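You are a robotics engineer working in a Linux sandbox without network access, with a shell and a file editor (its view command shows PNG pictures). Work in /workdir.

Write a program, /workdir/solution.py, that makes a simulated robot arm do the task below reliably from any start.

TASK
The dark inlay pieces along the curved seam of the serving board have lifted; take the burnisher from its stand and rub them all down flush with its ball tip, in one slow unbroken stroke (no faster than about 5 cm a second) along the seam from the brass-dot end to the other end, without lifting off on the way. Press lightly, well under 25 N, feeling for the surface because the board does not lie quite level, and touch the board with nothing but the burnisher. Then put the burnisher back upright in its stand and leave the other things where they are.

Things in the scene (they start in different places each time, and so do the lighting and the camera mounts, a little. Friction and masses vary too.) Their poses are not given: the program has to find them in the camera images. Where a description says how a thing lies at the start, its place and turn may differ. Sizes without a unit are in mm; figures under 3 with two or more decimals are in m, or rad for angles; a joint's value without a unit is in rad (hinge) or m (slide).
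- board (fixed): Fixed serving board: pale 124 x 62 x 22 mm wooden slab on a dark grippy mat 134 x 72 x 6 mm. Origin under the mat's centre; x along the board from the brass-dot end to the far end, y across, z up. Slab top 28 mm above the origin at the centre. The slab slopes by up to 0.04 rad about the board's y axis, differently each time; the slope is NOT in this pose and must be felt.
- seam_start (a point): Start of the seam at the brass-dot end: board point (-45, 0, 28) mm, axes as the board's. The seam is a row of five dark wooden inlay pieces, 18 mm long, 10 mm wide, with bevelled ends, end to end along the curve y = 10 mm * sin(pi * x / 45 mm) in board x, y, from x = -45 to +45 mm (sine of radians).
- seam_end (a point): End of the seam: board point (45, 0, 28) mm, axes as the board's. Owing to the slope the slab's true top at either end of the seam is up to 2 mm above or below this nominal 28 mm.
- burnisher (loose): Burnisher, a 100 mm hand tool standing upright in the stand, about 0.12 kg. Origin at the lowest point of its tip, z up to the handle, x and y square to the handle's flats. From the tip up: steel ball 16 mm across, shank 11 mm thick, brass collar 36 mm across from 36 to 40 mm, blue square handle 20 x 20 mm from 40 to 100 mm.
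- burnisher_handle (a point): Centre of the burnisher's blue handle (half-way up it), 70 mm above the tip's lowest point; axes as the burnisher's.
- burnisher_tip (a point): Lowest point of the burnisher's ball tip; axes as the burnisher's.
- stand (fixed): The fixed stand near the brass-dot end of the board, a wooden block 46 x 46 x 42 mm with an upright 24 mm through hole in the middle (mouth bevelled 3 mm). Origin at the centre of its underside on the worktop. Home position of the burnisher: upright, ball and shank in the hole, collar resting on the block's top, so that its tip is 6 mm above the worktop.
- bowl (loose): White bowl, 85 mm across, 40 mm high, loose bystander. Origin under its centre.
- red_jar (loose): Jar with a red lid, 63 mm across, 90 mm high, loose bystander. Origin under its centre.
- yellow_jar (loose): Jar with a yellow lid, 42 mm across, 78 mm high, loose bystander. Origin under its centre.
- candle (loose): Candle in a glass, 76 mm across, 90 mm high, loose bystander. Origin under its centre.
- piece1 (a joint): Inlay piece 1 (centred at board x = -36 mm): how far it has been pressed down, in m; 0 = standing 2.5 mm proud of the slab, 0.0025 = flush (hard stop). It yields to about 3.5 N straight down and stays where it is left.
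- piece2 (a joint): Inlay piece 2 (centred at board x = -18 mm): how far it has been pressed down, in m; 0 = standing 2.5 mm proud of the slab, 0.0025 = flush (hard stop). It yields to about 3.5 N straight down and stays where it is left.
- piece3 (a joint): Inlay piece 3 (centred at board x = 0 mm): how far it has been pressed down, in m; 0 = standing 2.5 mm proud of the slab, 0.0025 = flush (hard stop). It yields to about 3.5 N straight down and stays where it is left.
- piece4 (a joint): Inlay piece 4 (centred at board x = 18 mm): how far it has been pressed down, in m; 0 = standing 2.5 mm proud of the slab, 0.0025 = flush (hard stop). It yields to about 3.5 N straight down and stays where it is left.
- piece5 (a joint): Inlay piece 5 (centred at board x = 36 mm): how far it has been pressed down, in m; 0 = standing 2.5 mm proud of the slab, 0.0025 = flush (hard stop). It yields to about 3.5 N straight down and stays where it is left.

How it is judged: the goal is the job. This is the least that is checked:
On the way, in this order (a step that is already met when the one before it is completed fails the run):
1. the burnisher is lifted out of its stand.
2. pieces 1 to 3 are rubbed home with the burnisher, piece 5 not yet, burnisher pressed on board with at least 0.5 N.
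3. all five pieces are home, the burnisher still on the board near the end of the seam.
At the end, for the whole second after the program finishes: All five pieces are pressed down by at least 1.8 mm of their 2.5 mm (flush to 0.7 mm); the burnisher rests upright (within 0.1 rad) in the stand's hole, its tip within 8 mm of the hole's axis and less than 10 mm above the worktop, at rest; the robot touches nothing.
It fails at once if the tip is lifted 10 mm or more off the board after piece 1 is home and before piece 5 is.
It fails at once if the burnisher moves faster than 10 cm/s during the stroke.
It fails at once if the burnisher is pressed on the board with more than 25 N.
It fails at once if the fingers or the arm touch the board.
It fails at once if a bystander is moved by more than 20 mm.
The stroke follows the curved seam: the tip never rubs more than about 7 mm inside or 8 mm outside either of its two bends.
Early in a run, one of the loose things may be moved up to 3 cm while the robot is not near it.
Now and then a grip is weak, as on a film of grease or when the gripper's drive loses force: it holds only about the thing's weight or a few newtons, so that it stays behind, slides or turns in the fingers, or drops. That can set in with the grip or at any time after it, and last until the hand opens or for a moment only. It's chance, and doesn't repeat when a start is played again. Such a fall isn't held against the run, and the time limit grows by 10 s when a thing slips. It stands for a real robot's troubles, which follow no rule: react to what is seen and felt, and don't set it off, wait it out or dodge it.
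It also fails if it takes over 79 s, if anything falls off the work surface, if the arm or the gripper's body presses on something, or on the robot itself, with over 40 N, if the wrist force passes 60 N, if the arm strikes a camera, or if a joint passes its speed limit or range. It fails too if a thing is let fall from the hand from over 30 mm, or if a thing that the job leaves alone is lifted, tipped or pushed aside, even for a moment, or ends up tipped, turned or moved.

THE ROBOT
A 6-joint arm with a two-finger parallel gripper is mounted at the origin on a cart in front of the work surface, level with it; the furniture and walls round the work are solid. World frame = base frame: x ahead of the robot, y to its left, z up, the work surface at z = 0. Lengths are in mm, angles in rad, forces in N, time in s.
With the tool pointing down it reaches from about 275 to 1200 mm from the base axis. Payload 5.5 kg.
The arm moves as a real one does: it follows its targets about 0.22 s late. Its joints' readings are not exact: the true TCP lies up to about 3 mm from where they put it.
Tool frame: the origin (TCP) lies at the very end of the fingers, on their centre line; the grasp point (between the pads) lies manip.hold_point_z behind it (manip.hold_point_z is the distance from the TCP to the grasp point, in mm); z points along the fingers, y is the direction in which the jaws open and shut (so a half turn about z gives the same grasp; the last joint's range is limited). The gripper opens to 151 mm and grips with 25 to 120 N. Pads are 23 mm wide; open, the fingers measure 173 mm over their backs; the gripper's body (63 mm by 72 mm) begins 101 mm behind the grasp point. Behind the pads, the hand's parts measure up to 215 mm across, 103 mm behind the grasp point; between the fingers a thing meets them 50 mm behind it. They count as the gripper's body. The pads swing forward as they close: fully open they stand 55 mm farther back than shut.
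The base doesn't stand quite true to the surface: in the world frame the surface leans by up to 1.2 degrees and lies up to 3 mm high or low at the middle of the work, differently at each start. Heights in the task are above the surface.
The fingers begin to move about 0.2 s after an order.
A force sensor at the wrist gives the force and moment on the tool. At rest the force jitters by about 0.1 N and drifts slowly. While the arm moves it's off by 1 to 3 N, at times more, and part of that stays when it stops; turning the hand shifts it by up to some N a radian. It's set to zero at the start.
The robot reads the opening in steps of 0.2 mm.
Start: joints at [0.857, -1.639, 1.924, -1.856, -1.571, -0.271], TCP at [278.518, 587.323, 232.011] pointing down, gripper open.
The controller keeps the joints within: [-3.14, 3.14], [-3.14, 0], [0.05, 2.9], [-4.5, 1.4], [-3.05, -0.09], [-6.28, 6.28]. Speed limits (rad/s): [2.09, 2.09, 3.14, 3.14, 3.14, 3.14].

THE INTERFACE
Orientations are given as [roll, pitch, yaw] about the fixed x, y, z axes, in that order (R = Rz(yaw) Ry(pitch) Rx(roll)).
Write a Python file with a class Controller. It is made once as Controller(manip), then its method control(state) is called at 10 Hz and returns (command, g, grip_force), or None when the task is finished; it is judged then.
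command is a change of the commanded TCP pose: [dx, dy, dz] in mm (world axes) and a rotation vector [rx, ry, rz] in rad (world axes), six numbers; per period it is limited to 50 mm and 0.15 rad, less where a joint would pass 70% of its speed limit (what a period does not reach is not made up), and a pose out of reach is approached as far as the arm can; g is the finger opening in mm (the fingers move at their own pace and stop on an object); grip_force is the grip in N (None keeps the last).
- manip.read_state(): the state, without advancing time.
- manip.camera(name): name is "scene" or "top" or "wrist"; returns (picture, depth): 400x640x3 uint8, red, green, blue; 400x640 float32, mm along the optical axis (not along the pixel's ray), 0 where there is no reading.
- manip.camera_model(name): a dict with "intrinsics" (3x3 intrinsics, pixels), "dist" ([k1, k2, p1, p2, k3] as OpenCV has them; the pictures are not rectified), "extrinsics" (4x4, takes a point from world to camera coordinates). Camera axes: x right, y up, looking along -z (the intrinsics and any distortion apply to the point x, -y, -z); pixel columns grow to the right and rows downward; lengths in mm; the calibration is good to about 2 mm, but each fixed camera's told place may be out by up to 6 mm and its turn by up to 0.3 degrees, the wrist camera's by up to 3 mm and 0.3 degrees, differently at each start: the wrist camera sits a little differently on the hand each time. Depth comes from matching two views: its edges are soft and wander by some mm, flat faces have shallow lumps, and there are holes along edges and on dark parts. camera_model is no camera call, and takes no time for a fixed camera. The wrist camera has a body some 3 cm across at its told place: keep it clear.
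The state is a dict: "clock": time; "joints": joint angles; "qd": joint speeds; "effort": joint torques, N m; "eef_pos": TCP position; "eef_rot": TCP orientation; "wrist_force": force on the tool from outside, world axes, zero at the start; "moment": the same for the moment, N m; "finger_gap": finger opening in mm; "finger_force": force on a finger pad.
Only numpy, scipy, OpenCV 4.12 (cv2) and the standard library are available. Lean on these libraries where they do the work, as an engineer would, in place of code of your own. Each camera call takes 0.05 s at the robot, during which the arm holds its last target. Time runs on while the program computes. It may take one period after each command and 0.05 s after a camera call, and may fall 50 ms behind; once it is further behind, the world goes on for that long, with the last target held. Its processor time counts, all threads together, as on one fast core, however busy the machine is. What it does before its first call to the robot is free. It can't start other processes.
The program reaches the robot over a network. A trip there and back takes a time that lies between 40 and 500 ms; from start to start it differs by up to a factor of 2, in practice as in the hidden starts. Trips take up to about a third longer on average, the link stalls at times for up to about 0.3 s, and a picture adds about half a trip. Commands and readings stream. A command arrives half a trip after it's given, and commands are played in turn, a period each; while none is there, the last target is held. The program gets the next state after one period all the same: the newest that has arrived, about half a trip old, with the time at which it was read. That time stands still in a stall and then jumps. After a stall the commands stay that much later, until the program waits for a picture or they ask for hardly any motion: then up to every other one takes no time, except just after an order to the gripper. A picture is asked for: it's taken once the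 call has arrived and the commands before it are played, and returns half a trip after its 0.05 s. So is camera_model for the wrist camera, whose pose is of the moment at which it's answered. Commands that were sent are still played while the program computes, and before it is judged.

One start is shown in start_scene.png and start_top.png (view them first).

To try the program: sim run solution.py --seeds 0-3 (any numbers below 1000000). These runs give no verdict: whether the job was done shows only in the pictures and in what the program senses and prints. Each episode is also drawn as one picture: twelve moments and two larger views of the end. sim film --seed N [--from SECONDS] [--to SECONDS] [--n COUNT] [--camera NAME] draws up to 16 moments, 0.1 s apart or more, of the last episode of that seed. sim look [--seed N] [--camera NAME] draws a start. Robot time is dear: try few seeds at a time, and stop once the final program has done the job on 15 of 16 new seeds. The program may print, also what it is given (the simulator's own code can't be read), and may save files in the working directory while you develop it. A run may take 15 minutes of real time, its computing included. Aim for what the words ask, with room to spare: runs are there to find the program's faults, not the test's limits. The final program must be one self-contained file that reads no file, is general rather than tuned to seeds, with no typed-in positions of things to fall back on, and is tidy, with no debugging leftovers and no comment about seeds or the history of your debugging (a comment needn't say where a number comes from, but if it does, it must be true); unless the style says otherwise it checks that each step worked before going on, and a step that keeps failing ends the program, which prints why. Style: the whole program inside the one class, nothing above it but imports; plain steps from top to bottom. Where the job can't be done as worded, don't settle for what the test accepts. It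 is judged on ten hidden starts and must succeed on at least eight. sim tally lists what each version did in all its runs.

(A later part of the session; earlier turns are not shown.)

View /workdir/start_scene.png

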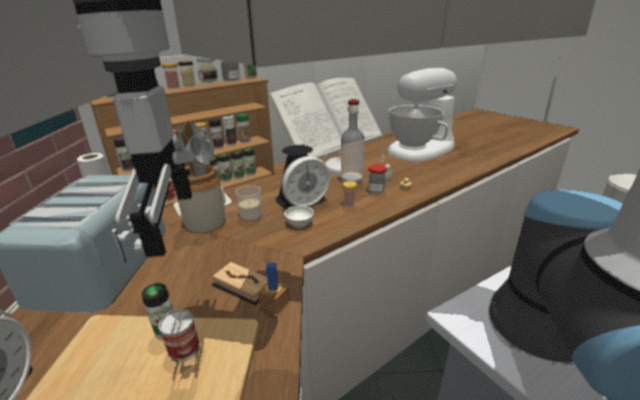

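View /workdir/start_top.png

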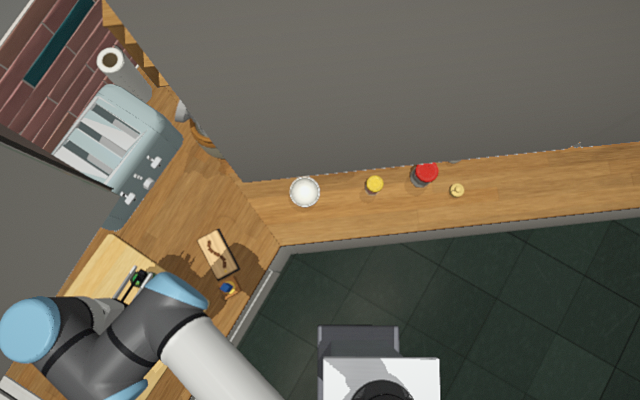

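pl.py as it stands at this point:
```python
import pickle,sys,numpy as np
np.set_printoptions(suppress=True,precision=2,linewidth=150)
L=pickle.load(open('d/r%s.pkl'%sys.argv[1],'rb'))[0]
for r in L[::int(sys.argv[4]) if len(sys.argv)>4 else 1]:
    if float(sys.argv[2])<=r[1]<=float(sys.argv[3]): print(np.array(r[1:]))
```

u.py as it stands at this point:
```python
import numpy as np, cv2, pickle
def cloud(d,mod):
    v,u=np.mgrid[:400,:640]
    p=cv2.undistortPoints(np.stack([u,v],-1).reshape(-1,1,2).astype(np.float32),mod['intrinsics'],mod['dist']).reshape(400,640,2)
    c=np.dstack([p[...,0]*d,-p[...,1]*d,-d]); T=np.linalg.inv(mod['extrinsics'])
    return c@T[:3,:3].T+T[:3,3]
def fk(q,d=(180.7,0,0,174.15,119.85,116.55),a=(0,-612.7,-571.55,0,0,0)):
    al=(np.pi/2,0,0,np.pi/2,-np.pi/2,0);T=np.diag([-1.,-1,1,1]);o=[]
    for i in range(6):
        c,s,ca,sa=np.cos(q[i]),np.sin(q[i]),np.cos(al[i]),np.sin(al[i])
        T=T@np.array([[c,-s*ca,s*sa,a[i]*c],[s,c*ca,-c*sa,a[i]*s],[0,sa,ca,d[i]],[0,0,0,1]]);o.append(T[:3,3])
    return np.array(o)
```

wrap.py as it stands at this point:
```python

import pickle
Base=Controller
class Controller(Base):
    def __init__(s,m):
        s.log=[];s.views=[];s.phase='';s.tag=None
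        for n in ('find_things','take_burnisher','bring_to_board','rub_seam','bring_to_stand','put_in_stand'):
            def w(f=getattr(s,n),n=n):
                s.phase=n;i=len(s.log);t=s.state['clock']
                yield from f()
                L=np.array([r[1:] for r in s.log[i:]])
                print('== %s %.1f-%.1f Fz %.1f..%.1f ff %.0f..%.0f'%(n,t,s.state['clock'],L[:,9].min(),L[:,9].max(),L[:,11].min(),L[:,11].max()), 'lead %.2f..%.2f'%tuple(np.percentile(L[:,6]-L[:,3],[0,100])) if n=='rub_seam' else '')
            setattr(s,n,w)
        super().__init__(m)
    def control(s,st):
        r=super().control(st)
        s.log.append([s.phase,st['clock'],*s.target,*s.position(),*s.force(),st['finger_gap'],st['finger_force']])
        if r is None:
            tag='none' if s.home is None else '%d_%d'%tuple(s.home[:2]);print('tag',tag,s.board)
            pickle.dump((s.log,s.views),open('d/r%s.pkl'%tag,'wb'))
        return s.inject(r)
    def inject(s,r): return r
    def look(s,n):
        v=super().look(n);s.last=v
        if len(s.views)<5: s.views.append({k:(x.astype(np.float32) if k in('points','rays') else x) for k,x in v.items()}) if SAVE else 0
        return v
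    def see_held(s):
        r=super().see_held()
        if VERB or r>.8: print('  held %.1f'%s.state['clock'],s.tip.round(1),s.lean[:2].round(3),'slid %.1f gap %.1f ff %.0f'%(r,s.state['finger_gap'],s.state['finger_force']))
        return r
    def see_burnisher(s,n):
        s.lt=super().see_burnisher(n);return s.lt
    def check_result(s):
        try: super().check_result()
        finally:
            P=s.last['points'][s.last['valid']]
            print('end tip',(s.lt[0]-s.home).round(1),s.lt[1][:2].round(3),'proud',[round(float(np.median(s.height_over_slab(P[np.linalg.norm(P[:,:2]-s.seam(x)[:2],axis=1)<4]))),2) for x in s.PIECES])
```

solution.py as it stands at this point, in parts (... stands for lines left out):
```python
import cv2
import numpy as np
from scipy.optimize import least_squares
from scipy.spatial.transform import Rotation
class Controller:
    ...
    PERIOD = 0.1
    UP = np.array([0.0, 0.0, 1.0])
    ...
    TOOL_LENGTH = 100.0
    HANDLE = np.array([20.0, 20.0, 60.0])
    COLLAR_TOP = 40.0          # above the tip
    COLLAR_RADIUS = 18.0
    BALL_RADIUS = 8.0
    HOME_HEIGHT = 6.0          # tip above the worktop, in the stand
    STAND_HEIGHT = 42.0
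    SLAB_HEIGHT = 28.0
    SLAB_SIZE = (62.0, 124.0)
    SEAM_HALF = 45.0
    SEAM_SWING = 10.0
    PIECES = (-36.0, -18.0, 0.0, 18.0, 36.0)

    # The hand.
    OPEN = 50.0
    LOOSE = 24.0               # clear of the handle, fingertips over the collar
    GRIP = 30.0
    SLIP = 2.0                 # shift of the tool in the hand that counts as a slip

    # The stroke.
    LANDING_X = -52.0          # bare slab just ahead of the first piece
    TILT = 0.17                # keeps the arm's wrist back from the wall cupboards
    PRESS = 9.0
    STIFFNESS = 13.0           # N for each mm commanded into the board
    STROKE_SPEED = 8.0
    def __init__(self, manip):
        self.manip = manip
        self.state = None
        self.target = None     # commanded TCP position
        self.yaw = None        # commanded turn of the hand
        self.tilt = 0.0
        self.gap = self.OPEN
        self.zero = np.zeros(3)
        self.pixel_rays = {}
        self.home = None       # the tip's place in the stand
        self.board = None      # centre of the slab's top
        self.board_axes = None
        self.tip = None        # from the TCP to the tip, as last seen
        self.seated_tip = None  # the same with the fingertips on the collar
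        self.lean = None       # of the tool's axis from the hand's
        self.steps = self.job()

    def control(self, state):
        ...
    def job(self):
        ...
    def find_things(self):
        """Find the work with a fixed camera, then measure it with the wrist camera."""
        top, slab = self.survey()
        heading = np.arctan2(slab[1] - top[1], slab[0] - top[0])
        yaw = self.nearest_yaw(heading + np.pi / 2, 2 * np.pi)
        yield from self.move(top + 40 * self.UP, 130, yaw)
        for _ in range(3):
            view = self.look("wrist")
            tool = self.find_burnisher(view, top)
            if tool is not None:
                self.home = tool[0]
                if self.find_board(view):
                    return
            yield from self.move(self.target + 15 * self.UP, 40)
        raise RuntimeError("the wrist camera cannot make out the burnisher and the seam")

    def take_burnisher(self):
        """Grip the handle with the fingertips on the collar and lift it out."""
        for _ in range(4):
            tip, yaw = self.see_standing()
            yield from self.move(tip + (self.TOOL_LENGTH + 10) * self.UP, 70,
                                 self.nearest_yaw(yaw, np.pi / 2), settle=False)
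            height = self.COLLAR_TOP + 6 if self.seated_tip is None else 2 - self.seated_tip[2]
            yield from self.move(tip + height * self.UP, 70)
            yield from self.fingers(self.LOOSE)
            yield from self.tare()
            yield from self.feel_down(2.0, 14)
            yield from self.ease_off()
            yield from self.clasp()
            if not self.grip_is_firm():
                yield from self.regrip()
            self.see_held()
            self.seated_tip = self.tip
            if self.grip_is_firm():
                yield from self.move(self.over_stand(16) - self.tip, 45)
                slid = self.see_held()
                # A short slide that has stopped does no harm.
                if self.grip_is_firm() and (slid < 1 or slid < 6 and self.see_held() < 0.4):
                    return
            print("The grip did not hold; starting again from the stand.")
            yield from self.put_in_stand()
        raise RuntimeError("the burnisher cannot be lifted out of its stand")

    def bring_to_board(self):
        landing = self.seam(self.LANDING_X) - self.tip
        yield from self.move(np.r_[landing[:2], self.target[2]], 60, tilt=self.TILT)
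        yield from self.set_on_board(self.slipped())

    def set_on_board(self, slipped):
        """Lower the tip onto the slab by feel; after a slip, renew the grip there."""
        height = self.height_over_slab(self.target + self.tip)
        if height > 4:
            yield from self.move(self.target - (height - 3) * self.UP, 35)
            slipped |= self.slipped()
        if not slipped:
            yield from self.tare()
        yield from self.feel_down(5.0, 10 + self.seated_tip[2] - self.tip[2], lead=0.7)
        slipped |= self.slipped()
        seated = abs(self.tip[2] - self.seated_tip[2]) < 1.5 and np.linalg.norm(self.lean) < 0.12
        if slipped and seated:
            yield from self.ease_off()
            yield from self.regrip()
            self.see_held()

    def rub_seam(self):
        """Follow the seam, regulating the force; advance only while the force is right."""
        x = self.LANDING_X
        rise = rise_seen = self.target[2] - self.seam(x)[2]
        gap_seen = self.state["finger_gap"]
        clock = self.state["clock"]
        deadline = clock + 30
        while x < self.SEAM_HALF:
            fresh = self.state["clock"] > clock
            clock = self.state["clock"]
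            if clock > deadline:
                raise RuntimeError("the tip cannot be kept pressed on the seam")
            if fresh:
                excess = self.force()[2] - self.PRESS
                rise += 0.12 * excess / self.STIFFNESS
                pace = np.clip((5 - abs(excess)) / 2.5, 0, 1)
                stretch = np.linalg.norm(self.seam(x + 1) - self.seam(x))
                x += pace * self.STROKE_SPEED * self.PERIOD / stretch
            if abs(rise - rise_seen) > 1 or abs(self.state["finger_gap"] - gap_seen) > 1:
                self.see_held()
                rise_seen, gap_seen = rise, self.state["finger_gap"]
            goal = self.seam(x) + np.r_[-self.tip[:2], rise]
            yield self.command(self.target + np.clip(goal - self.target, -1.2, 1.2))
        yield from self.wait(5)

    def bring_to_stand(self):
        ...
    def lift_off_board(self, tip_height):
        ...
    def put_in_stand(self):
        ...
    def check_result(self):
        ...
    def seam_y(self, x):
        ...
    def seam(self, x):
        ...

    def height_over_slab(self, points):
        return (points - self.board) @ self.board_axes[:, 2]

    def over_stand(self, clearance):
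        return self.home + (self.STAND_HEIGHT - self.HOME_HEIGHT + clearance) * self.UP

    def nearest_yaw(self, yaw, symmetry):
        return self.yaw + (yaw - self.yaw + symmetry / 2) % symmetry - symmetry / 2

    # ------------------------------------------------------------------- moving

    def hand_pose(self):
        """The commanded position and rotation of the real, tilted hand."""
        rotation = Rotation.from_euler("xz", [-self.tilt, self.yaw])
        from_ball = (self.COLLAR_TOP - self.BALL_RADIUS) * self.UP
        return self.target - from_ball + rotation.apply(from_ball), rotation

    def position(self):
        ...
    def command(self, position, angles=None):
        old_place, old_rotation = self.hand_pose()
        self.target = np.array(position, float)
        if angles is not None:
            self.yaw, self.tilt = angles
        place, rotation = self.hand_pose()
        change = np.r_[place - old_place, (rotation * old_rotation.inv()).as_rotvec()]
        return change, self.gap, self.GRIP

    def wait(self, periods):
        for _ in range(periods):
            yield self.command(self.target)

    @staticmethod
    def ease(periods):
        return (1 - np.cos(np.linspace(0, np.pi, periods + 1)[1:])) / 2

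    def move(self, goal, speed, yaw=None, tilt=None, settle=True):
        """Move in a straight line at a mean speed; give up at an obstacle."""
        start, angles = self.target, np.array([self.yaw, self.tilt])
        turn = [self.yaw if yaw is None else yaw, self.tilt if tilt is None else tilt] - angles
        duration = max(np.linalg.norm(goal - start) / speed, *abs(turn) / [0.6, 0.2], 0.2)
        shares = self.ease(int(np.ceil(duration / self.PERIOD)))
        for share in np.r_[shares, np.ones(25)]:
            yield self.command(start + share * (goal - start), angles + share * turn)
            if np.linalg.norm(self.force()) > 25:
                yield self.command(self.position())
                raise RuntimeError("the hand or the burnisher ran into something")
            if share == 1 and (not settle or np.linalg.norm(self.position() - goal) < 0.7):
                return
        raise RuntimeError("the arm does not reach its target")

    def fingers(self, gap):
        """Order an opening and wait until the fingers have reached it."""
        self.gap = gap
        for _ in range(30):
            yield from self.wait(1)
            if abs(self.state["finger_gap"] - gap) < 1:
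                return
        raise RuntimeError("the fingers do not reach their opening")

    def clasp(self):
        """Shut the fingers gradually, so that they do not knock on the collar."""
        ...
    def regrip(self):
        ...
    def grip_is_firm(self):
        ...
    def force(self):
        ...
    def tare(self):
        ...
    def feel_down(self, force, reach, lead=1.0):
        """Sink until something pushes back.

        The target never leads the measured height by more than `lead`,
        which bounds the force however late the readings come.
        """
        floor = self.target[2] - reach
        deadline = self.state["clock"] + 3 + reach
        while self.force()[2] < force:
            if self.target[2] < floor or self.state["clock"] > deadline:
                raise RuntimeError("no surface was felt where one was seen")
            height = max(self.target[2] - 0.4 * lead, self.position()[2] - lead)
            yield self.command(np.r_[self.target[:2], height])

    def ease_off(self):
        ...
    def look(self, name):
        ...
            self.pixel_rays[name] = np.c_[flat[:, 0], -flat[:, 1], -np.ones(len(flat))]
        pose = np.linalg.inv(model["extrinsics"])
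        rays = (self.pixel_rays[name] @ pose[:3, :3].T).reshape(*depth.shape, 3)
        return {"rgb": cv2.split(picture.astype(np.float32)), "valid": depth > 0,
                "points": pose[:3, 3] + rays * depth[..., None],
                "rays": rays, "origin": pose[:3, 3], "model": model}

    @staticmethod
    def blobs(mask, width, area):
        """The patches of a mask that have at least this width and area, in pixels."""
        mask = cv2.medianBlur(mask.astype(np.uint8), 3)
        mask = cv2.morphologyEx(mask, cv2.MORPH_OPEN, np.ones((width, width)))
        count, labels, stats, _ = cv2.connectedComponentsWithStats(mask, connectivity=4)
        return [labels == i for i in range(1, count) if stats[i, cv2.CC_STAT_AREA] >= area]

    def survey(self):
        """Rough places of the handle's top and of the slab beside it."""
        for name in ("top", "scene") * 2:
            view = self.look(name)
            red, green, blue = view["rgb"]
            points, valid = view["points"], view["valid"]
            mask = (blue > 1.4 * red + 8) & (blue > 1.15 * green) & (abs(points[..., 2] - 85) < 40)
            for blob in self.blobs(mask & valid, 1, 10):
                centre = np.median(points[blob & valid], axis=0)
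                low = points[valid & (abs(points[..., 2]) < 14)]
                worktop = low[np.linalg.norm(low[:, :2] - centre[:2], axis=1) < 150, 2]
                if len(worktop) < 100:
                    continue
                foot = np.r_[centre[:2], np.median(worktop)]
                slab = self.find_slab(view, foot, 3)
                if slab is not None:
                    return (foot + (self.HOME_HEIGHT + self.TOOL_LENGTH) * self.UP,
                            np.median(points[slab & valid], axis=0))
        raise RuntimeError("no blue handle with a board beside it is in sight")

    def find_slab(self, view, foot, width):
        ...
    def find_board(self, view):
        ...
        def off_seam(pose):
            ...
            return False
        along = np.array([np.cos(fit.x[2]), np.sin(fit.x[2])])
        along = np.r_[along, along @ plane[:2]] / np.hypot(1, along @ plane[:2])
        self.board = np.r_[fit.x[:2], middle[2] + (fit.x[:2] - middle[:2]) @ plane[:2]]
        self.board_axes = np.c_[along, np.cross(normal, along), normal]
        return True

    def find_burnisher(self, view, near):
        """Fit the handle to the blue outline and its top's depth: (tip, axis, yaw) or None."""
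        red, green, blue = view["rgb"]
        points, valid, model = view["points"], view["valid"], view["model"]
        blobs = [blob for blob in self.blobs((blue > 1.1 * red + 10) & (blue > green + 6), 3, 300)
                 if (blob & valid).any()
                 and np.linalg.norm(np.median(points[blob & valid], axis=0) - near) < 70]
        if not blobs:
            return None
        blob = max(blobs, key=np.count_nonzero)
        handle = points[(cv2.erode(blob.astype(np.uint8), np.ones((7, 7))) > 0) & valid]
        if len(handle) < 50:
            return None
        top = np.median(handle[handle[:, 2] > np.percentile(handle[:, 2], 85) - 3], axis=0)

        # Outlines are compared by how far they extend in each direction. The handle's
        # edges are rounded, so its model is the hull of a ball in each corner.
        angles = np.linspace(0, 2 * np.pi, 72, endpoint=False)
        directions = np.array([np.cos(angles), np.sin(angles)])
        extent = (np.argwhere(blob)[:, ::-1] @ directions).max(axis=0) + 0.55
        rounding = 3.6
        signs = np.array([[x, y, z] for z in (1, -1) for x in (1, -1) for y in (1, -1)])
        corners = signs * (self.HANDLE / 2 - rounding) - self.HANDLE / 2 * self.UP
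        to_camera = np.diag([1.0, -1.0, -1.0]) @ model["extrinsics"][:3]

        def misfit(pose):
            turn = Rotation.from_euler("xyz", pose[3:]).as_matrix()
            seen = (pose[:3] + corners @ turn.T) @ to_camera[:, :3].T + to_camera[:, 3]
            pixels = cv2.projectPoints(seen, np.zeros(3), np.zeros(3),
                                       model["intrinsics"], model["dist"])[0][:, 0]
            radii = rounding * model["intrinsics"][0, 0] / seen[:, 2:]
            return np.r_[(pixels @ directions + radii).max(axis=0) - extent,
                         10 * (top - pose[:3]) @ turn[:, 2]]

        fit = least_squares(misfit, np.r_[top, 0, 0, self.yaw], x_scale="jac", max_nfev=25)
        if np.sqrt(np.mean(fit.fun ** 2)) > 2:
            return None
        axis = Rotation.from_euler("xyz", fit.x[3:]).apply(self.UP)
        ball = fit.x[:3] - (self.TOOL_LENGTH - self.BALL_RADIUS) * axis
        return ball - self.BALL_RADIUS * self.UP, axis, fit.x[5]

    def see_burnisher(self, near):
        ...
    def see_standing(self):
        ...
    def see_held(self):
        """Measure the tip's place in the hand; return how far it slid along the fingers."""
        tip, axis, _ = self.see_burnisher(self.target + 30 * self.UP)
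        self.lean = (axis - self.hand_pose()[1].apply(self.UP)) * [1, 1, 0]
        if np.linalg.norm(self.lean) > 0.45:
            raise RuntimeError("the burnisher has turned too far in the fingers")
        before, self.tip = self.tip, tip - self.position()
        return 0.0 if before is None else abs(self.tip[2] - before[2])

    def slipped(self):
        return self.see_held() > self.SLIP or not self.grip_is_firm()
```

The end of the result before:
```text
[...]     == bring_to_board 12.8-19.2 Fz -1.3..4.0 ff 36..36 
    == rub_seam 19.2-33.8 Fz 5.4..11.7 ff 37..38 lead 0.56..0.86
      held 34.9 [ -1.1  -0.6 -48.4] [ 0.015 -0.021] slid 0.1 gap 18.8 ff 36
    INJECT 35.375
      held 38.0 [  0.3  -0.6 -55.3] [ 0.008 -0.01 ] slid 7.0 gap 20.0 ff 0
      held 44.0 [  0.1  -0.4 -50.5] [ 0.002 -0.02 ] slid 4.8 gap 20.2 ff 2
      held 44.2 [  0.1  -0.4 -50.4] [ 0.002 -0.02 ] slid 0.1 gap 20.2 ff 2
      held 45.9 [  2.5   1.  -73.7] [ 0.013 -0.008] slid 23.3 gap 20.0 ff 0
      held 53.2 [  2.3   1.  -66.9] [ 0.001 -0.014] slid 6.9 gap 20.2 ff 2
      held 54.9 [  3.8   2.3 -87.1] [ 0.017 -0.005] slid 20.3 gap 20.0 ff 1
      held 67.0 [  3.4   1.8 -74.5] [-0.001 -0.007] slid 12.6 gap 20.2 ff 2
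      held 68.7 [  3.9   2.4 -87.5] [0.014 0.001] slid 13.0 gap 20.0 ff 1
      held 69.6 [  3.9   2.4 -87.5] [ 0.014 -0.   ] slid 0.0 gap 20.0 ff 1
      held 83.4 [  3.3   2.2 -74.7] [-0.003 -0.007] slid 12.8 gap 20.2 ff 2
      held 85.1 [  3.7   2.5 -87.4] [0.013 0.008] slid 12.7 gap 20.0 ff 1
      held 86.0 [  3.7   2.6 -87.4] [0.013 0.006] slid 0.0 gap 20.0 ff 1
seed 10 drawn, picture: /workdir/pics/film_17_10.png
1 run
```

```bash
cd /workdir; python3 pl.py 367_389 22.8 41 3; sim film --seed 8 --from 22 --to 41 --n 16 --camera wrist; sim film --seed 9 --from 3.5 --to 4.5 --n 1 --camera wrist
```

View /workdir/pics/film_16_9.png

```text
[ 22.97 411.68 426.36  66.94 408.59 426.37  67.63  -1.84  -0.12   8.1   19.01  31.2 ]
[ 23.24 414.07 426.54  66.84 410.76 426.58  67.56  -1.75   0.02   8.14  19.2   31.22]
[ 23.54 416.46 426.74  66.74 412.96 426.74  67.33  -4.03  -0.75   9.22  19.97   4.39]
[ 23.87 418.85 426.95  66.67 415.56 426.96  67.26  -3.69  -0.57   8.96  19.97   4.19]
[ 24.14 421.24 427.21  66.57 417.79 427.13  67.19  -2.49  -0.33   8.07  19.97   3.58]
[ 24.44 423.62 427.55  66.45 420.13 427.35  67.14  -1.42   0.02   7.22  19.97   3.17]
[ 24.76 425.99 427.98  66.33 422.62 427.66  67.04  -1.85  -0.34   7.44  19.97   3.26]
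[ 25.07 428.32 428.55  66.21 425.07 428.03  66.94  -1.41  -0.12   7.71  19.97   3.42]
[ 25.35 430.61 429.27  66.1  427.32 428.5   66.84  -1.36  -0.42   7.9   19.97   3.45]
[ 25.66 432.83 430.18  65.96 429.68 429.12  66.69  -0.92  -0.36   6.94  19.97   3.01]
[ 25.97 434.95 431.3   65.89 431.98 429.85  66.59  -3.27  -2.18  10.62  19.97   5.05]
[ 26.27 436.29 432.18  65.85 434.2  430.82  66.49  -2.91  -2.32  10.09  19.97   4.96]
[ 26.57 438.16 433.68  65.78 435.86 431.79  66.44  -2.22  -1.65   9.18  19.97   4.27]
[ 26.87 439.85 435.38  65.69 437.61 433.04  66.38  -1.72  -1.2    8.49  19.97   3.78]
[ 27.17 441.33 437.26  65.58 439.42 434.62  66.32  -0.96  -1.24   7.99  19.97   3.42]
[ 27.46 442.63 439.27  65.47 440.98 436.32  66.21  -1.02  -1.47   7.94  19.97   3.49]
[ 27.76 443.76 441.38  65.36 442.41 438.26  66.12  -1.12  -1.5    8.12  19.97   3.56]
[ 28.07 444.75 443.56  65.26 443.67 440.37  66.    -0.8   -1.31   7.67  19.97   3.23]
[ 28.37 445.62 445.79  65.14 444.72 442.48  65.87  -0.64  -1.28   7.15  19.97   3.06]
[ 28.67 446.4  448.06  65.04 445.71 444.69  65.8   -0.88  -1.79   8.32  19.97   3.72]
[ 28.97 447.11 450.32  65.03 446.66 446.89  65.84  -1.62  -3.27  11.58  19.97   5.54]
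[ 29.25 447.63 452.08  65.06 447.48 449.06  65.86  -1.91  -4.16  12.32  19.97   6.51]
[ 29.56 448.09 453.68  65.1  448.18 451.26  65.92  -1.34  -3.21  12.19  19.97   6.06]
[ 29.85 448.58 455.42  65.14 448.68 452.94  65.99  -1.45  -3.17  12.3   19.97   6.  ]
[ 30.16 449.07 457.15  65.17 449.21 454.73  66.07  -0.97  -2.29  12.24  19.97   5.6 ]
[ 30.47 449.68 459.28  65.18 449.76 456.51  66.12  -0.13  -2.1   11.15  19.97   5.63]
[ 30.77 450.39 461.57  65.15 450.25 458.35  66.09   0.14  -2.03  10.07  19.97   5.43]
[ 31.07 451.16 463.85  65.12 450.86 460.56  66.05  -0.21  -2.03  10.16  19.97   5.13]
[ 31.37 452.01 466.1   65.07 451.55 462.84  65.98  -0.19  -1.9   10.12  19.97   4.86]
[ 31.63 452.98 468.3   65.04 452.24 464.9   65.97  -0.8   -1.48  10.77  19.97   4.83]
[ 31.97 454.08 470.43  65.02 453.23 467.36  65.94  -1.28  -2.03  11.25  19.97   5.5 ]
[ 32.27 454.75 471.56  65.08 454.31 469.48  65.98  -1.58  -3.07  13.16  19.97   6.74]
[ 32.56 455.18 472.22  65.17 455.3  471.29  66.05  -2.26  -2.81  13.15  19.97   6.92]
[ 32.85 455.9  473.23  65.23 455.81 472.22  66.13  -1.2   -1.58  11.83  19.97   5.54]
[ 33.16 457.   474.6   65.25 456.25 472.94  66.17  -1.54  -1.6   11.97  19.97   5.77]
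[ 33.43 458.49 476.15  65.25 457.03 474.07  66.16  -1.76  -1.38  11.7   19.97   5.63]
[ 33.76 460.29 477.66  65.24 458.33 475.66  66.13  -2.    -1.32  11.44  19.97   5.68]
[ 34.06 462.3  478.97  65.21 459.9  477.17  66.1   -2.23  -1.33  11.1   19.97   5.72]
[ 34.36 464.43 480.06  65.17 461.73 478.59  66.03  -2.18  -0.71  10.31  19.97   5.3 ]
[ 34.66 466.66 480.94  65.12 463.78 479.78  65.97  -1.89  -0.64  10.03  19.97   5.15]
[ 34.97 468.95 481.63  65.06 465.96 480.84  65.91  -1.69  -0.58   9.8   19.97   4.82]
[ 35.25 471.28 482.17  65.   468.07 481.59  65.84  -2.14  -0.36   9.44  19.97   4.76]
[ 35.53 473.64 482.59  64.94 470.23 482.19  65.76  -1.64  -0.39   9.37  19.97   4.55]
[ 35.87 476.01 482.92  64.86 472.81 482.74  65.67  -1.66  -0.4    8.88  19.97   4.46]
[ 36.15 478.39 483.17  64.79 475.02 483.1   65.6   -1.8   -0.2    8.59  19.97   4.44]
[ 36.47 480.78 483.38  64.71 477.53 483.42  65.51  -2.09  -0.02   8.82  19.97   4.59]
[ 36.77 483.17 483.57  64.62 479.92 483.66  65.43  -1.95  -0.06   8.7   19.97   4.41]
[ 37.03 483.97 483.63  64.6  482.04 483.84  65.36  -1.78  -0.07   8.84  19.97   4.33]
[ 37.37 483.97 483.63  64.6  484.2  484.    65.3   -1.86  -0.08   8.66  19.97   4.13]
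[ 38.08 483.97 483.63  71.52 484.49 484.03  65.29  -1.81  -0.15   8.64  19.97   3.98]
[ 38.38 483.97 483.63  75.18 483.9  483.61  67.22   0.08   0.19   0.67  19.97   0.33]
[ 38.66 483.97 483.63  75.18 484.01 483.65  73.36   0.08   0.1    1.46  19.97   0.  ]
picture: /workdir/pics/part_0_8.png
picture: /workdir/pics/part_1_9.png
```

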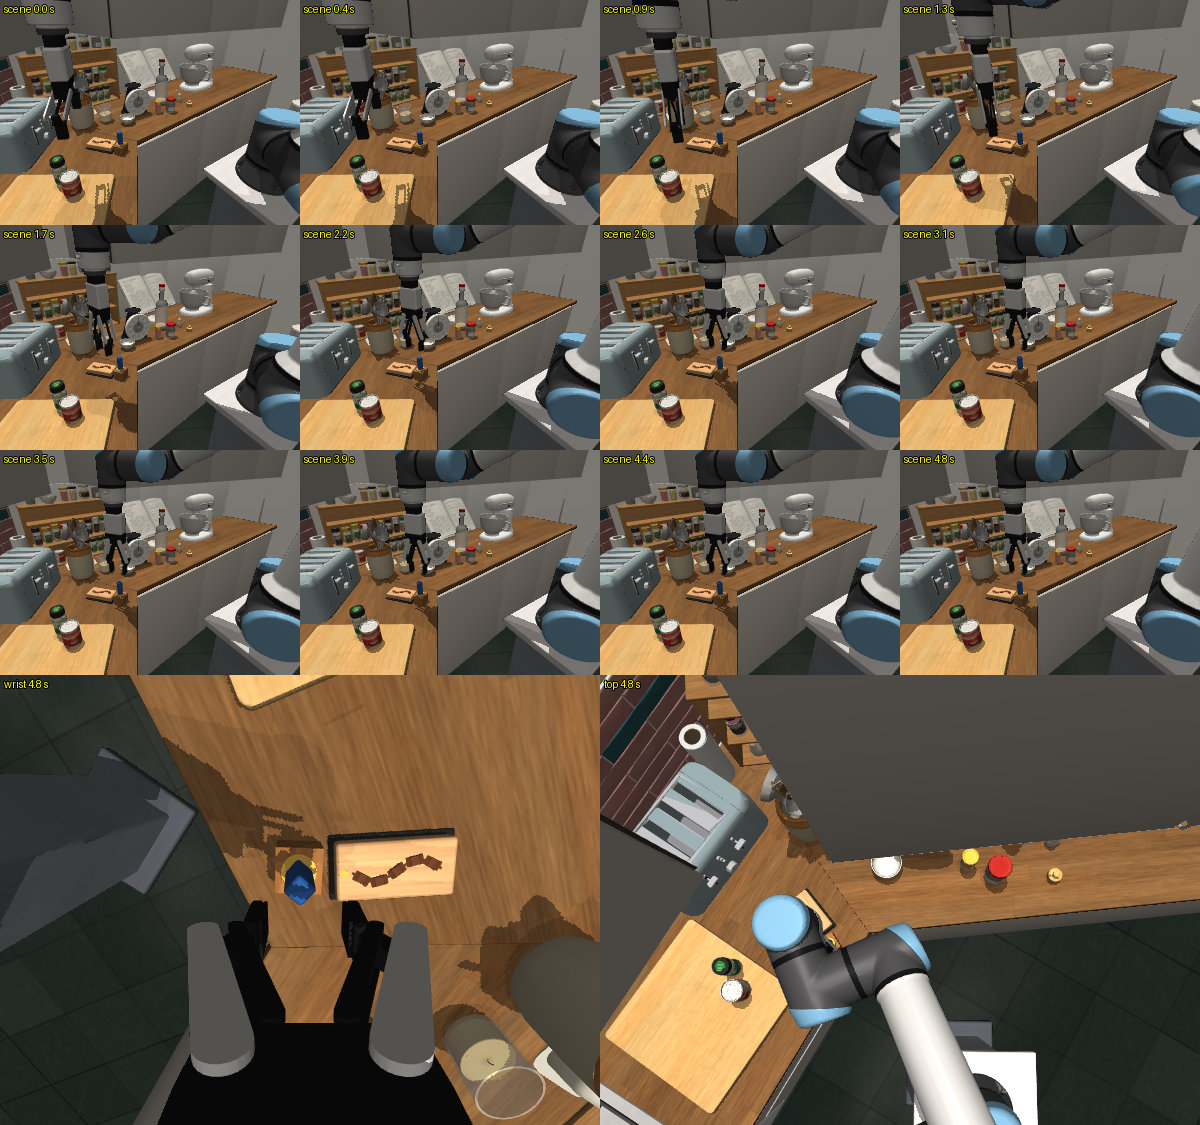

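```bash
cd /workdir; cat > t4.py <<'E'
from u import *;import glob
from scipy.spatial.transform import Rotation as R
out=[]
for f in sorted(glob.glob('d/q*')):
    (im,d),mod,st=pickle.load(open(f,'rb'))['w1'];Rm=R.from_euler('xyz',st['eef_rot']).as_matrix()
    P=(cloud(d,mod)-st['eef_pos'])@Rm;print(((np.linalg.inv(mod['extrinsics'])[:3,3]-st['eef_pos'])@Rm).round(1))
    k=(d>0)&(P[...,2]<5)&(P[...,2]>-130)&(abs(P[...,0])<45)&(abs(P[...,1])<100)
    h,e=np.histogram(P[k][:,0],np.arange(0,40,.5));print([(float(e[i]),int(h[i])) for i in np.argsort(-h)[:5]])
    z=cv2.applyColorMap(np.clip(P[...,0]*7,0,255).astype(np.uint8),cv2.COLORMAP_JET);z[~k]=0
    C=np.zeros((250,640,3),np.uint8);Q=P[k];C[np.clip(200-Q[:,0]*5,0,249).astype(int),(20-Q[:,2]*4.5).astype(int)]=255
    out.append(np.hstack([im[150:,:,::-1],z[150:],C]))
cv2.imwrite('a.png',np.vstack(out))
E
python3 t4.py
```

View /workdir/a.png

```text
[  86.7   -2.6 -222. ]
[(21.5, 2628), (21.0, 1564), (22.0, 1340), (14.0, 1291), (13.5, 1173)]
[  86.7   -2.6 -221.9]
[(23.0, 2717), (22.5, 1901), (15.5, 1231), (15.0, 1152), (23.5, 889)]
[  86.7   -2.6 -222. ]
[(21.5, 2461), (21.0, 2217), (13.5, 1466), (14.0, 1105), (22.0, 626)]
[  86.7   -2.6 -222. ]
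[(18.5, 2407), (19.0, 2139), (11.0, 1524), (11.5, 938), (18.0, 872)]
```

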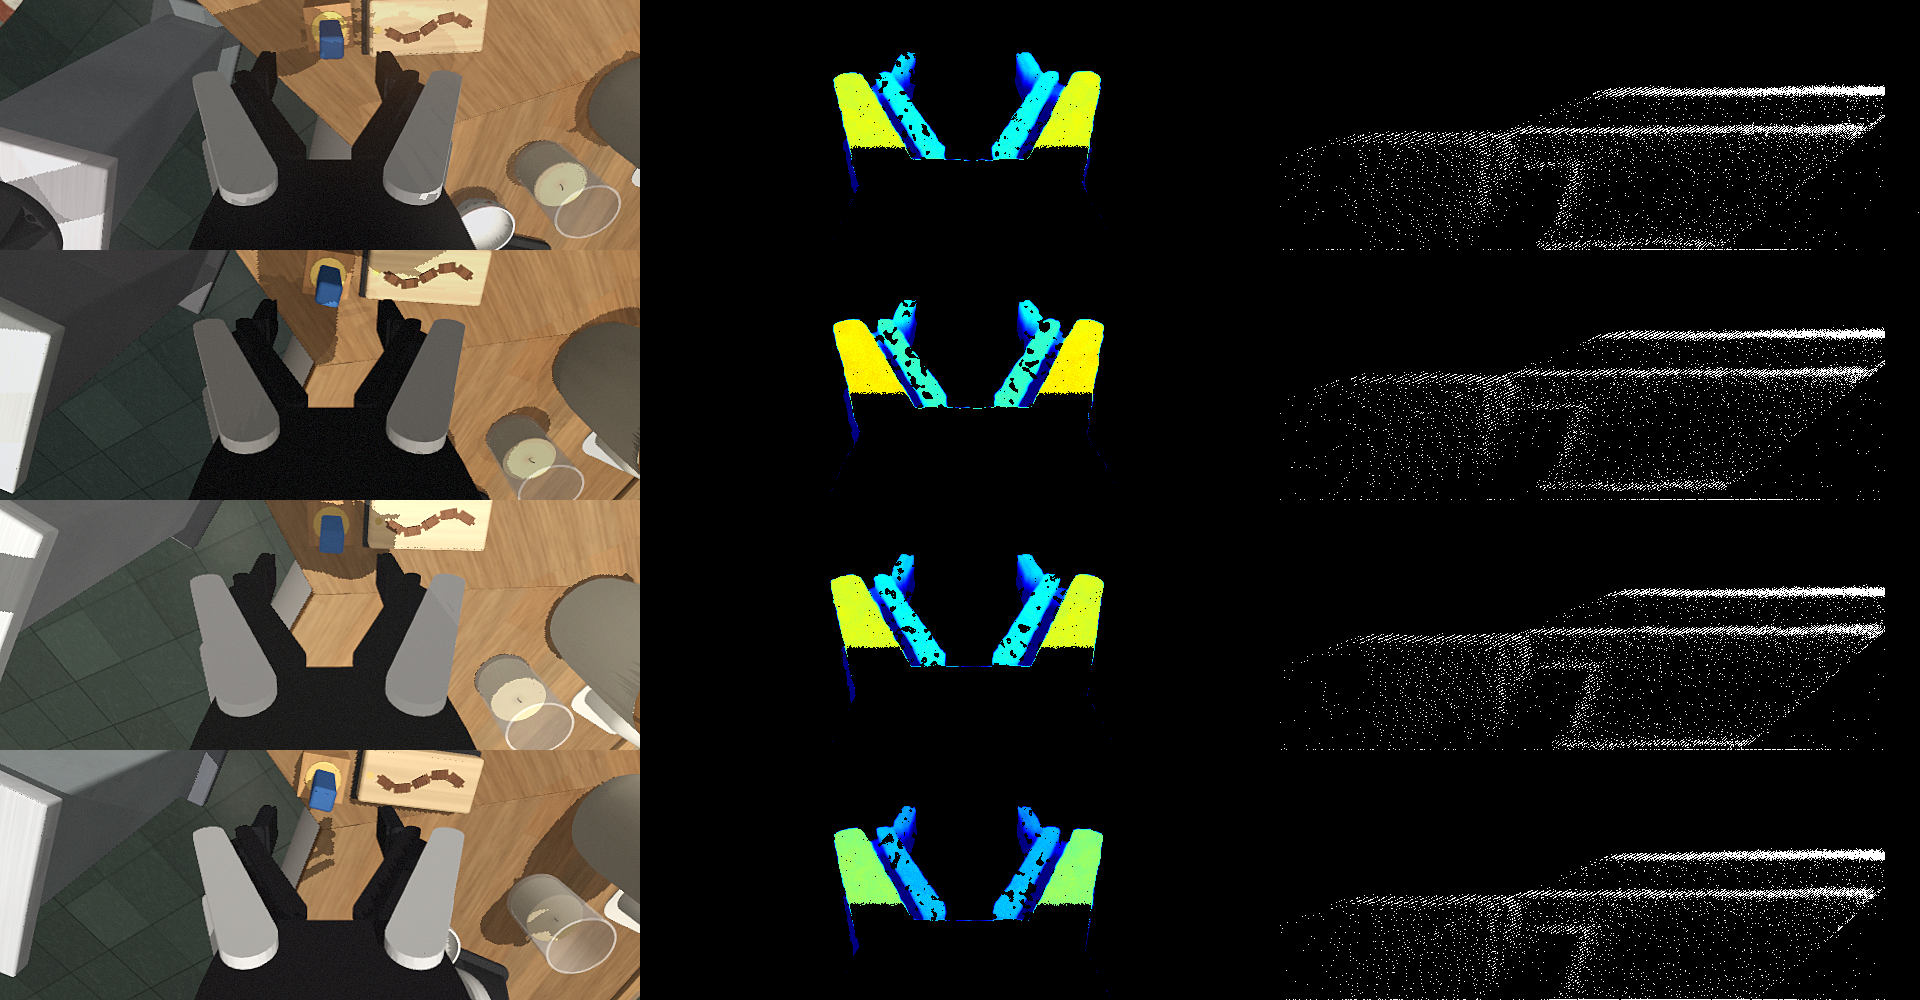

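```bash
cd /workdir; python3 - <<'E'
import numpy as np
def seg(p,a,b):
    t=np.clip((p-a)@(b-a)/((b-a)@(b-a)),0,1);return np.linalg.norm(p-a-t*(b-a))
O=[np.array([555,323])+t*np.array([.12,-1]) for t in range(0,300,5)]+[np.array([525,563])+t*np.array([-.88,.48]) for t in range(0,300,5)]
for c,h in [((501,452),.44),((532,403),.4),((467,472),.34),((507,446),.85),((540,450),.45),((550,385),.2),((545,400),.9),((490,500),.3)]:
  o=[]
  for x in range(-45,46,9):
    e=np.array(c)+[[np.cos(h),-np.sin(h)],[np.sin(h),np.cos(h)]]@np.array([x,10*np.sin(np.pi*x/45)])
    sl=.7*np.cos(np.pi*x/45)*min(1,(45-x)/8);g=h+np.arctan(sl)
    w=e-431*np.sin(.17)*np.array([np.cos(g),np.sin(g)])
    a=np.arctan2(w[1],w[0])-np.arcsin(174/np.linalg.norm(w));r=np.array([np.cos(a),np.sin(a)]);l=np.array([-r[1],r[0]])
    o.append(round(min(min(seg(p,w,w-120*r),seg(p,w-120*r,w-120*r-175*l)) for p in O)))
  print(c,h,o)
s=open('solution.py').read()
def rep(a,b):
    global s
    assert s.count(a)==1,a
    s=s.replace(a,b)
def between(a,b,new):
    global s
    s=s[:s.index(a)]+new+s[s.index(b):]
rep("        self.tilt = 0.0\n","        self.tilt = np.zeros(3)  # commanded tilt, as a rotation vector\n")
rep("    OPEN = 50.0\n","    PAD_WIDTH = 23.0\n    OPEN = 50.0\n")
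between("        self.tip = None ","        self.lean = None",'''        self.midline = None    # where the wrist camera sees the fingers' centre line
        self.held = None       # the ball's offset from its nominal place in the hand
        self.seated = None     # the same, as seen with the fingertips on the collar
''')
rep('''                if self.find_board(view):
                    return
''','''                if self.find_board(view):
                    self.midline = self.find_midline(view)
                    return
''')
between("            yield from self.move(tip + (self.TOOL_LENGTH + 10)","            yield from self.fingers(self.LOOSE)\n",'''            yaw = self.nearest_yaw(yaw, np.pi / 2, self.board_yaw())
            under_hand = tip - Rotation.from_euler("z", yaw).apply(self.midline)
            yield from self.move(under_hand + (self.TOOL_LENGTH + 10) * self.UP, 70, yaw, settle=False)
            margin = 6 if self.seated is None else 2 - self.seated[2]
            yield from self.move(under_hand + (self.COLLAR_TOP + margin) * self.UP, 70)
''')
between("            self.seated_tip = self.tip","                slid = self.see_held()",'''            self.seated = self.held
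            if self.grip_is_firm():
                yield from self.move(self.over_stand(16) - self.tip, 45, settle=False)
                yield from self.move(self.target, 45, self.board_yaw())
''')
rep("self.nearest_yaw(heading + np.pi / 2, 2 * np.pi)","self.nearest_yaw(heading + np.pi / 2, 2 * np.pi, self.yaw)")
between("    def nearest_yaw","    # ------------------------------------------------------------------- moving",'''    @staticmethod
    def nearest_yaw(yaw, symmetry, wanted):
        return wanted + (yaw - wanted + symmetry / 2) % symmetry - symmetry / 2

    def board_yaw(self):
        """The turn of the hand that puts the jaws along the board."""
        across = self.board_axes[:, 1]
        return self.nearest_yaw(np.arctan2(across[1], across[0]), 2 * np.pi, self.yaw)

    def stroke_tilt(self, x):
        """Tilt back from the direction of travel, so that the drag does not turn the tool.

        At both ends of the stroke the tilt is along the jaws, where a pad backs the tool.
        """
        share = np.clip(min(x - self.LANDING_X, self.SEAM_HALF - x) / 8, 0, 1)
        travel = self.board_axes @ [1, share * (self.seam_y(x + 0.5) - self.seam_y(x - 0.5)), 0]
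        return self.TILT * np.cross(travel, self.UP) / np.linalg.norm(travel)

    @property
    def tip(self):
        """From the target to the lowest point of the held ball."""
        return self.hand_pose()[1].apply(self.held) - self.COLLAR_TOP * self.UP

''')
rep("60, tilt=self.TILT)","60,\n                             tilt=self.stroke_tilt(self.LANDING_X))")
rep("tilt=0.0)","tilt=np.zeros(3))")
rep("10 + self.seated_tip[2] - self.tip[2]","10 + self.seated[2] - self.held[2]")
rep("abs(self.tip[2] - self.seated_tip[2])","abs(self.held[2] - self.seated[2])")
rep("-1.2, 1.2))","-1.2, 1.2),\n                               np.r_[self.yaw, self.stroke_tilt(x)])")
rep('Rotation.from_euler("xz", [-self.tilt, self.yaw])','Rotation.from_rotvec(self.tilt) * Rotation.from_euler("z", self.yaw)')
rep("self.yaw, self.tilt = angles","self.yaw, self.tilt = angles[0], angles[1:]")
rep("np.array([self.yaw, self.tilt])","np.r_[self.yaw, self.tilt]")
rep("turn = [self.yaw if","turn = np.r_[self.yaw if")
rep("*abs(turn) / [0.6, 0.2], 0.2)","*abs(turn) / [0.6, 0.2, 0.2, 0.2], 0.2)")
rep('''            height = max(self.target[2] - 0.4 * lead, self.position()[2] - lead)
            yield self.command(np.r_[self.target[:2], height])
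''','''            step = min(0.4 * lead, self.target[2] - self.position()[2] + lead)
            yield self.command(self.target - self.hand_pose()[1].apply(step * self.UP))
''')
rep("Sink until something","Sink along the fingers until something")
rep('''    def find_burnisher''','''    def find_midline(self, view):
        """The camera's mounting error across the fingers, from where it sees their pads."""
        points = (view["points"][view["valid"]] - self.position()) @ self.hand_pose()[1].as_matrix()
        pads = points[np.all(abs(points - [0, 0, 25]) < [20, self.OPEN, 10], axis=1)]
        sides = [pads[pads[:, 1] < 0], pads[pads[:, 1] > 0]]
        if min(map(len, sides)) < 50:
            return np.zeros(3)
        front = np.percentile(pads[:, 0], 85) - self.PAD_WIDTH / 2
        middle = (np.percentile(sides[0][:, 1], 95) + np.percentile(sides[1][:, 1], 5)) / 2
        return np.clip([front, middle, 0], -4, 4)

    def find_burnisher''')
rep('''        fit = least_squares(misfit, np.r_[top, 0, 0, self.yaw], x_scale="jac", max_nfev=25)
''','''        fits = [least_squares(misfit, np.r_[top, 0, 0, self.yaw + turn], x_scale="jac", max_nfev=15)
                for turn in (-0.5, 0.0, 0.5)]
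        fit = min(fits, key=lambda fit: fit.cost)
''')
between("        self.lean = (axis -","    def slipped",'''        to_hand = self.hand_pose()[1].inv()
        self.lean = (axis - self.hand_pose()[1].apply(self.UP)) * [1, 1, 0]
        if np.linalg.norm(self.lean) > 0.45:
            raise RuntimeError("the burnisher has turned too far in the fingers")
        before = self.held
        self.held = to_hand.apply(tip - self.position() + self.COLLAR_TOP * self.UP)
        return 0.0 if before is None else abs(self.held[2] - before[2])

''')
open('solution.py','w').write(s)
E
sed -i "s/s.tip.round(1)/s.held.round(1)/; s/print('tag',tag,s.board)/print('tag',tag,np.round(s.board,0),'mid',np.round(s.midline,1))/" wrap.py
(cat solution.py; echo "SAVE=0;VERB=1;PH='rub_seam';NN=10"; cat wrap.py inj.py) > dev.py; sim run dev.py --seeds 8
(cat solution.py; echo "SAVE=0;VERB=1;PH='bring_to_board';NN=9"; cat wrap.py inj.py) > dev.py; sim run dev.py --seeds 9
(cat solution.py; echo "SAVE=0;VERB=1;PH='bring_to_stand';NN=14"; cat wrap.py inj.py) > dev.py; sim run dev.py --seeds 10
```

```text
(501, 452) 0.44 [169, 171, 172, 142, 118, 112, 120, 140, 130, 106, 116]
(532, 403) 0.4 [156, 144, 125, 98, 75, 64, 69, 88, 113, 108, 85]
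(467, 472) 0.34 [158, 162, 177, 190, 166, 158, 164, 151, 124, 100, 128]
(507, 446) 0.85 [165, 152, 129, 97, 76, 75, 87, 112, 135, 126, 112]
(540, 450) 0.45 [153, 151, 139, 107, 85, 81, 92, 108, 100, 84, 84]
(550, 385) 0.2 [142, 130, 113, 90, 68, 56, 57, 72, 94, 91, 65]
(545, 400) 0.9 [110, 97, 76, 47, 23, 15, 26, 50, 81, 101, 62]
(490, 500) 0.3 [118, 122, 138, 153, 152, 141, 132, 114, 86, 63, 92]
seed 8: ran (58.48 s, 0.25 s of it while the program computed)
  peaks (forces smoothed over 0.04 s; joint_speed as a share of its limit): {'wrist_N': 10.51, 'joint_speed': 0.38}
  printed:
    == find_things 0.0-3.4 Fz -0.9..0.3 ff 0..0 
      held 12.7 [ 1.2  1.1 -0.1] [-0.002 -0.013] slid 0.0 gap 19.2 ff 31
      held 15.1 [0.6 1.3 0. ] [-0.001  0.002] slid 0.1 gap 19.0 ff 30
    == take_burnisher 3.4-15.1 Fz -1.7..9.8 ff 0..31 
      held 17.1 [ 0.4  1.2 -0.1] [-0.004  0.004] slid 0.1 gap 19.0 ff 30
      held 18.9 [ 0.4  1.2 -0. ] [-0.005  0.004] slid 0.1 gap 19.0 ff 30
      held 22.7 [0.5 1.2 0. ] [-0.006  0.004] slid 0.0 gap 19.2 ff 31
    == bring_to_board 15.1-22.7 Fz -1.7..4.7 ff 30..31 
    INJECT 23.5333
    == rub_seam 22.7-37.0 Fz 4.1..10.6 ff 3..31 lead 0.55..0.80
      held 37.5 [0.6 0.7 0.2] [-0.008 -0.005] slid 0.2 gap 20.0 ff 4
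    The grip is weak; gripping anew.
      held 39.8 [ 0.5  0.8 -0.2] [-0.014  0.004] slid 0.4 gap 19.2 ff 29
      held 41.2 [ 0.8  1.2 -0.2] [-0.007  0.006] slid 0.0 gap 19.0 ff 30
      held 44.5 [ 0.8  1.2 -0.2] [-0.007  0.006] slid 0.0 gap 19.0 ff 30
      held 46.0 [ 0.8  1.2 -0.2] [-0.007  0.006] slid 0.0 gap 19.0 ff 30
    == bring_to_stand 37.0-47.4 Fz -0.8..7.7 ff 0..30 
      held 47.8 [ 1.   1.1 -0.1] [-0.005 -0.001] slid 0.1 gap 19.0 ff 30
      held 48.8 [ 1.1  1.1 -0.2] [-0.002 -0.002] slid 0.1 gap 19.0 ff 30
      held 50.3 [ 0.7  1.5 -0.2] [-0.002  0.005] slid 0.1 gap 19.0 ff 30
      held 51.8 [ 1.1  1.2 -0.2] [-0.002 -0.001] slid 0.0 gap 19.0 ff 30
    == put_in_stand 47.4-56.0 Fz -0.7..11.5 ff 0..31 
    Done: the inlay is flush and the burnisher is back in its stand.
    end tip [ 0.7 -0.1  0. ] [-0.001  0.004] proud [0.21, 0.2, 0.02, -0.22, 0.07]
    tag 367_389 [447. 455.  27.] mid [0.3 1.4 0. ]
seed 8 drawn, picture: /workdir/pics/film_18_8.png
1 run
seed 9: ran (4.68 s, 0.1 s of it while the program computed)
  peaks (forces smoothed over 0.04 s; joint_speed as a share of its limit): {'wrist_N': 0.54, 'joint_speed': 0.35}
  printed:
    == find_things 0.0-3.0 Fz -0.7..0.8 ff 0..0 
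    Stopped: the burnisher does not stand upright in its stand
    tag 437_367 [507. 446.  25.] mid [ 1.6 -0.7  0. ]
seed 9 drawn, picture: /workdir/pics/film_19_9.png
1 run
seed 10: ran (58.58 s, 0.17 s of it while the program computed)
  peaks (forces smoothed over 0.04 s; joint_speed as a share of its limit): {'wrist_N': 11.46, 'joint_speed': 0.28}
  printed:
    == find_things 0.0-3.2 Fz -0.9..0.7 ff 0..0 
      held 10.4 [-0.7  2.7 -2.3] [ 0.014 -0.02 ] slid 0.0 gap 19.2 ff 31
      held 12.6 [-0.7  2.6 -2.2] [ 0.012 -0.021] slid 0.1 gap 19.0 ff 30
    == take_burnisher 3.2-12.6 Fz -2.2..7.4 ff 0..31 
      held 14.4 [-0.8  2.6 -2.4] [ 0.01  -0.018] slid 0.1 gap 19.0 ff 30
      held 15.9 [-1.   2.8 -2.3] [ 0.012 -0.015] slid 0.1 gap 19.0 ff 30
      held 19.1 [-1.   2.8 -2.3] [ 0.011 -0.015] slid 0.1 gap 19.2 ff 32
    == bring_to_board 12.6-19.1 Fz -1.6..4.3 ff 30..31 
    == rub_seam 19.1-33.6 Fz 5.5..12.1 ff 31..32 lead 0.57..0.86
      held 34.7 [-0.9  2.7 -2.2] [ 0.011 -0.015] slid 0.1 gap 19.0 ff 30
    INJECT 35.2333
      held 37.8 [-1.3  2.1 -9.5] [ 0.002 -0.011] slid 7.2 gap 20.0 ff 0
      held 43.5 [-1.5  2.3 -1.9] [-0.    -0.003] slid 7.6 gap 20.0 ff 3
    The grip is weak; gripping anew.
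      held 45.7 [-0.9  2.6 -2.2] [ 0.003 -0.001] slid 0.3 gap 19.2 ff 30
      held 47.2 [-0.9  2.8 -2.2] [0.005 0.   ] slid 0.1 gap 19.0 ff 30
    == bring_to_stand 33.6-48.8 Fz -0.4..9.3 ff 0..32 
      held 49.1 [-0.7  2.6 -2.2] [ 0.005 -0.005] slid 0.0 gap 19.0 ff 30
      held 49.9 [-0.7  2.6 -2.2] [ 0.005 -0.005] slid 0.0 gap 19.0 ff 30
      held 51.5 [-1.   2.3 -2.2] [ 0.    -0.003] slid 0.0 gap 19.0 ff 30
      held 52.9 [-0.8  2.8 -2.3] [ 0.007 -0.003] slid 0.1 gap 19.0 ff 30
    == put_in_stand 48.8-56.6 Fz -0.2..8.4 ff 0..31 
    Done: the inlay is flush and the burnisher is back in its stand.
    end tip [-0.9 -0.2  0.3] [ 0.02  -0.009] proud [0.26, 0.53, 0.16, 0.22, 0.11]
    tag 423_362 [524. 395.  28.] mid [-0.7  2.6  0. ]
seed 10 drawn, picture: /workdir/pics/film_20_10.png
1 run
```

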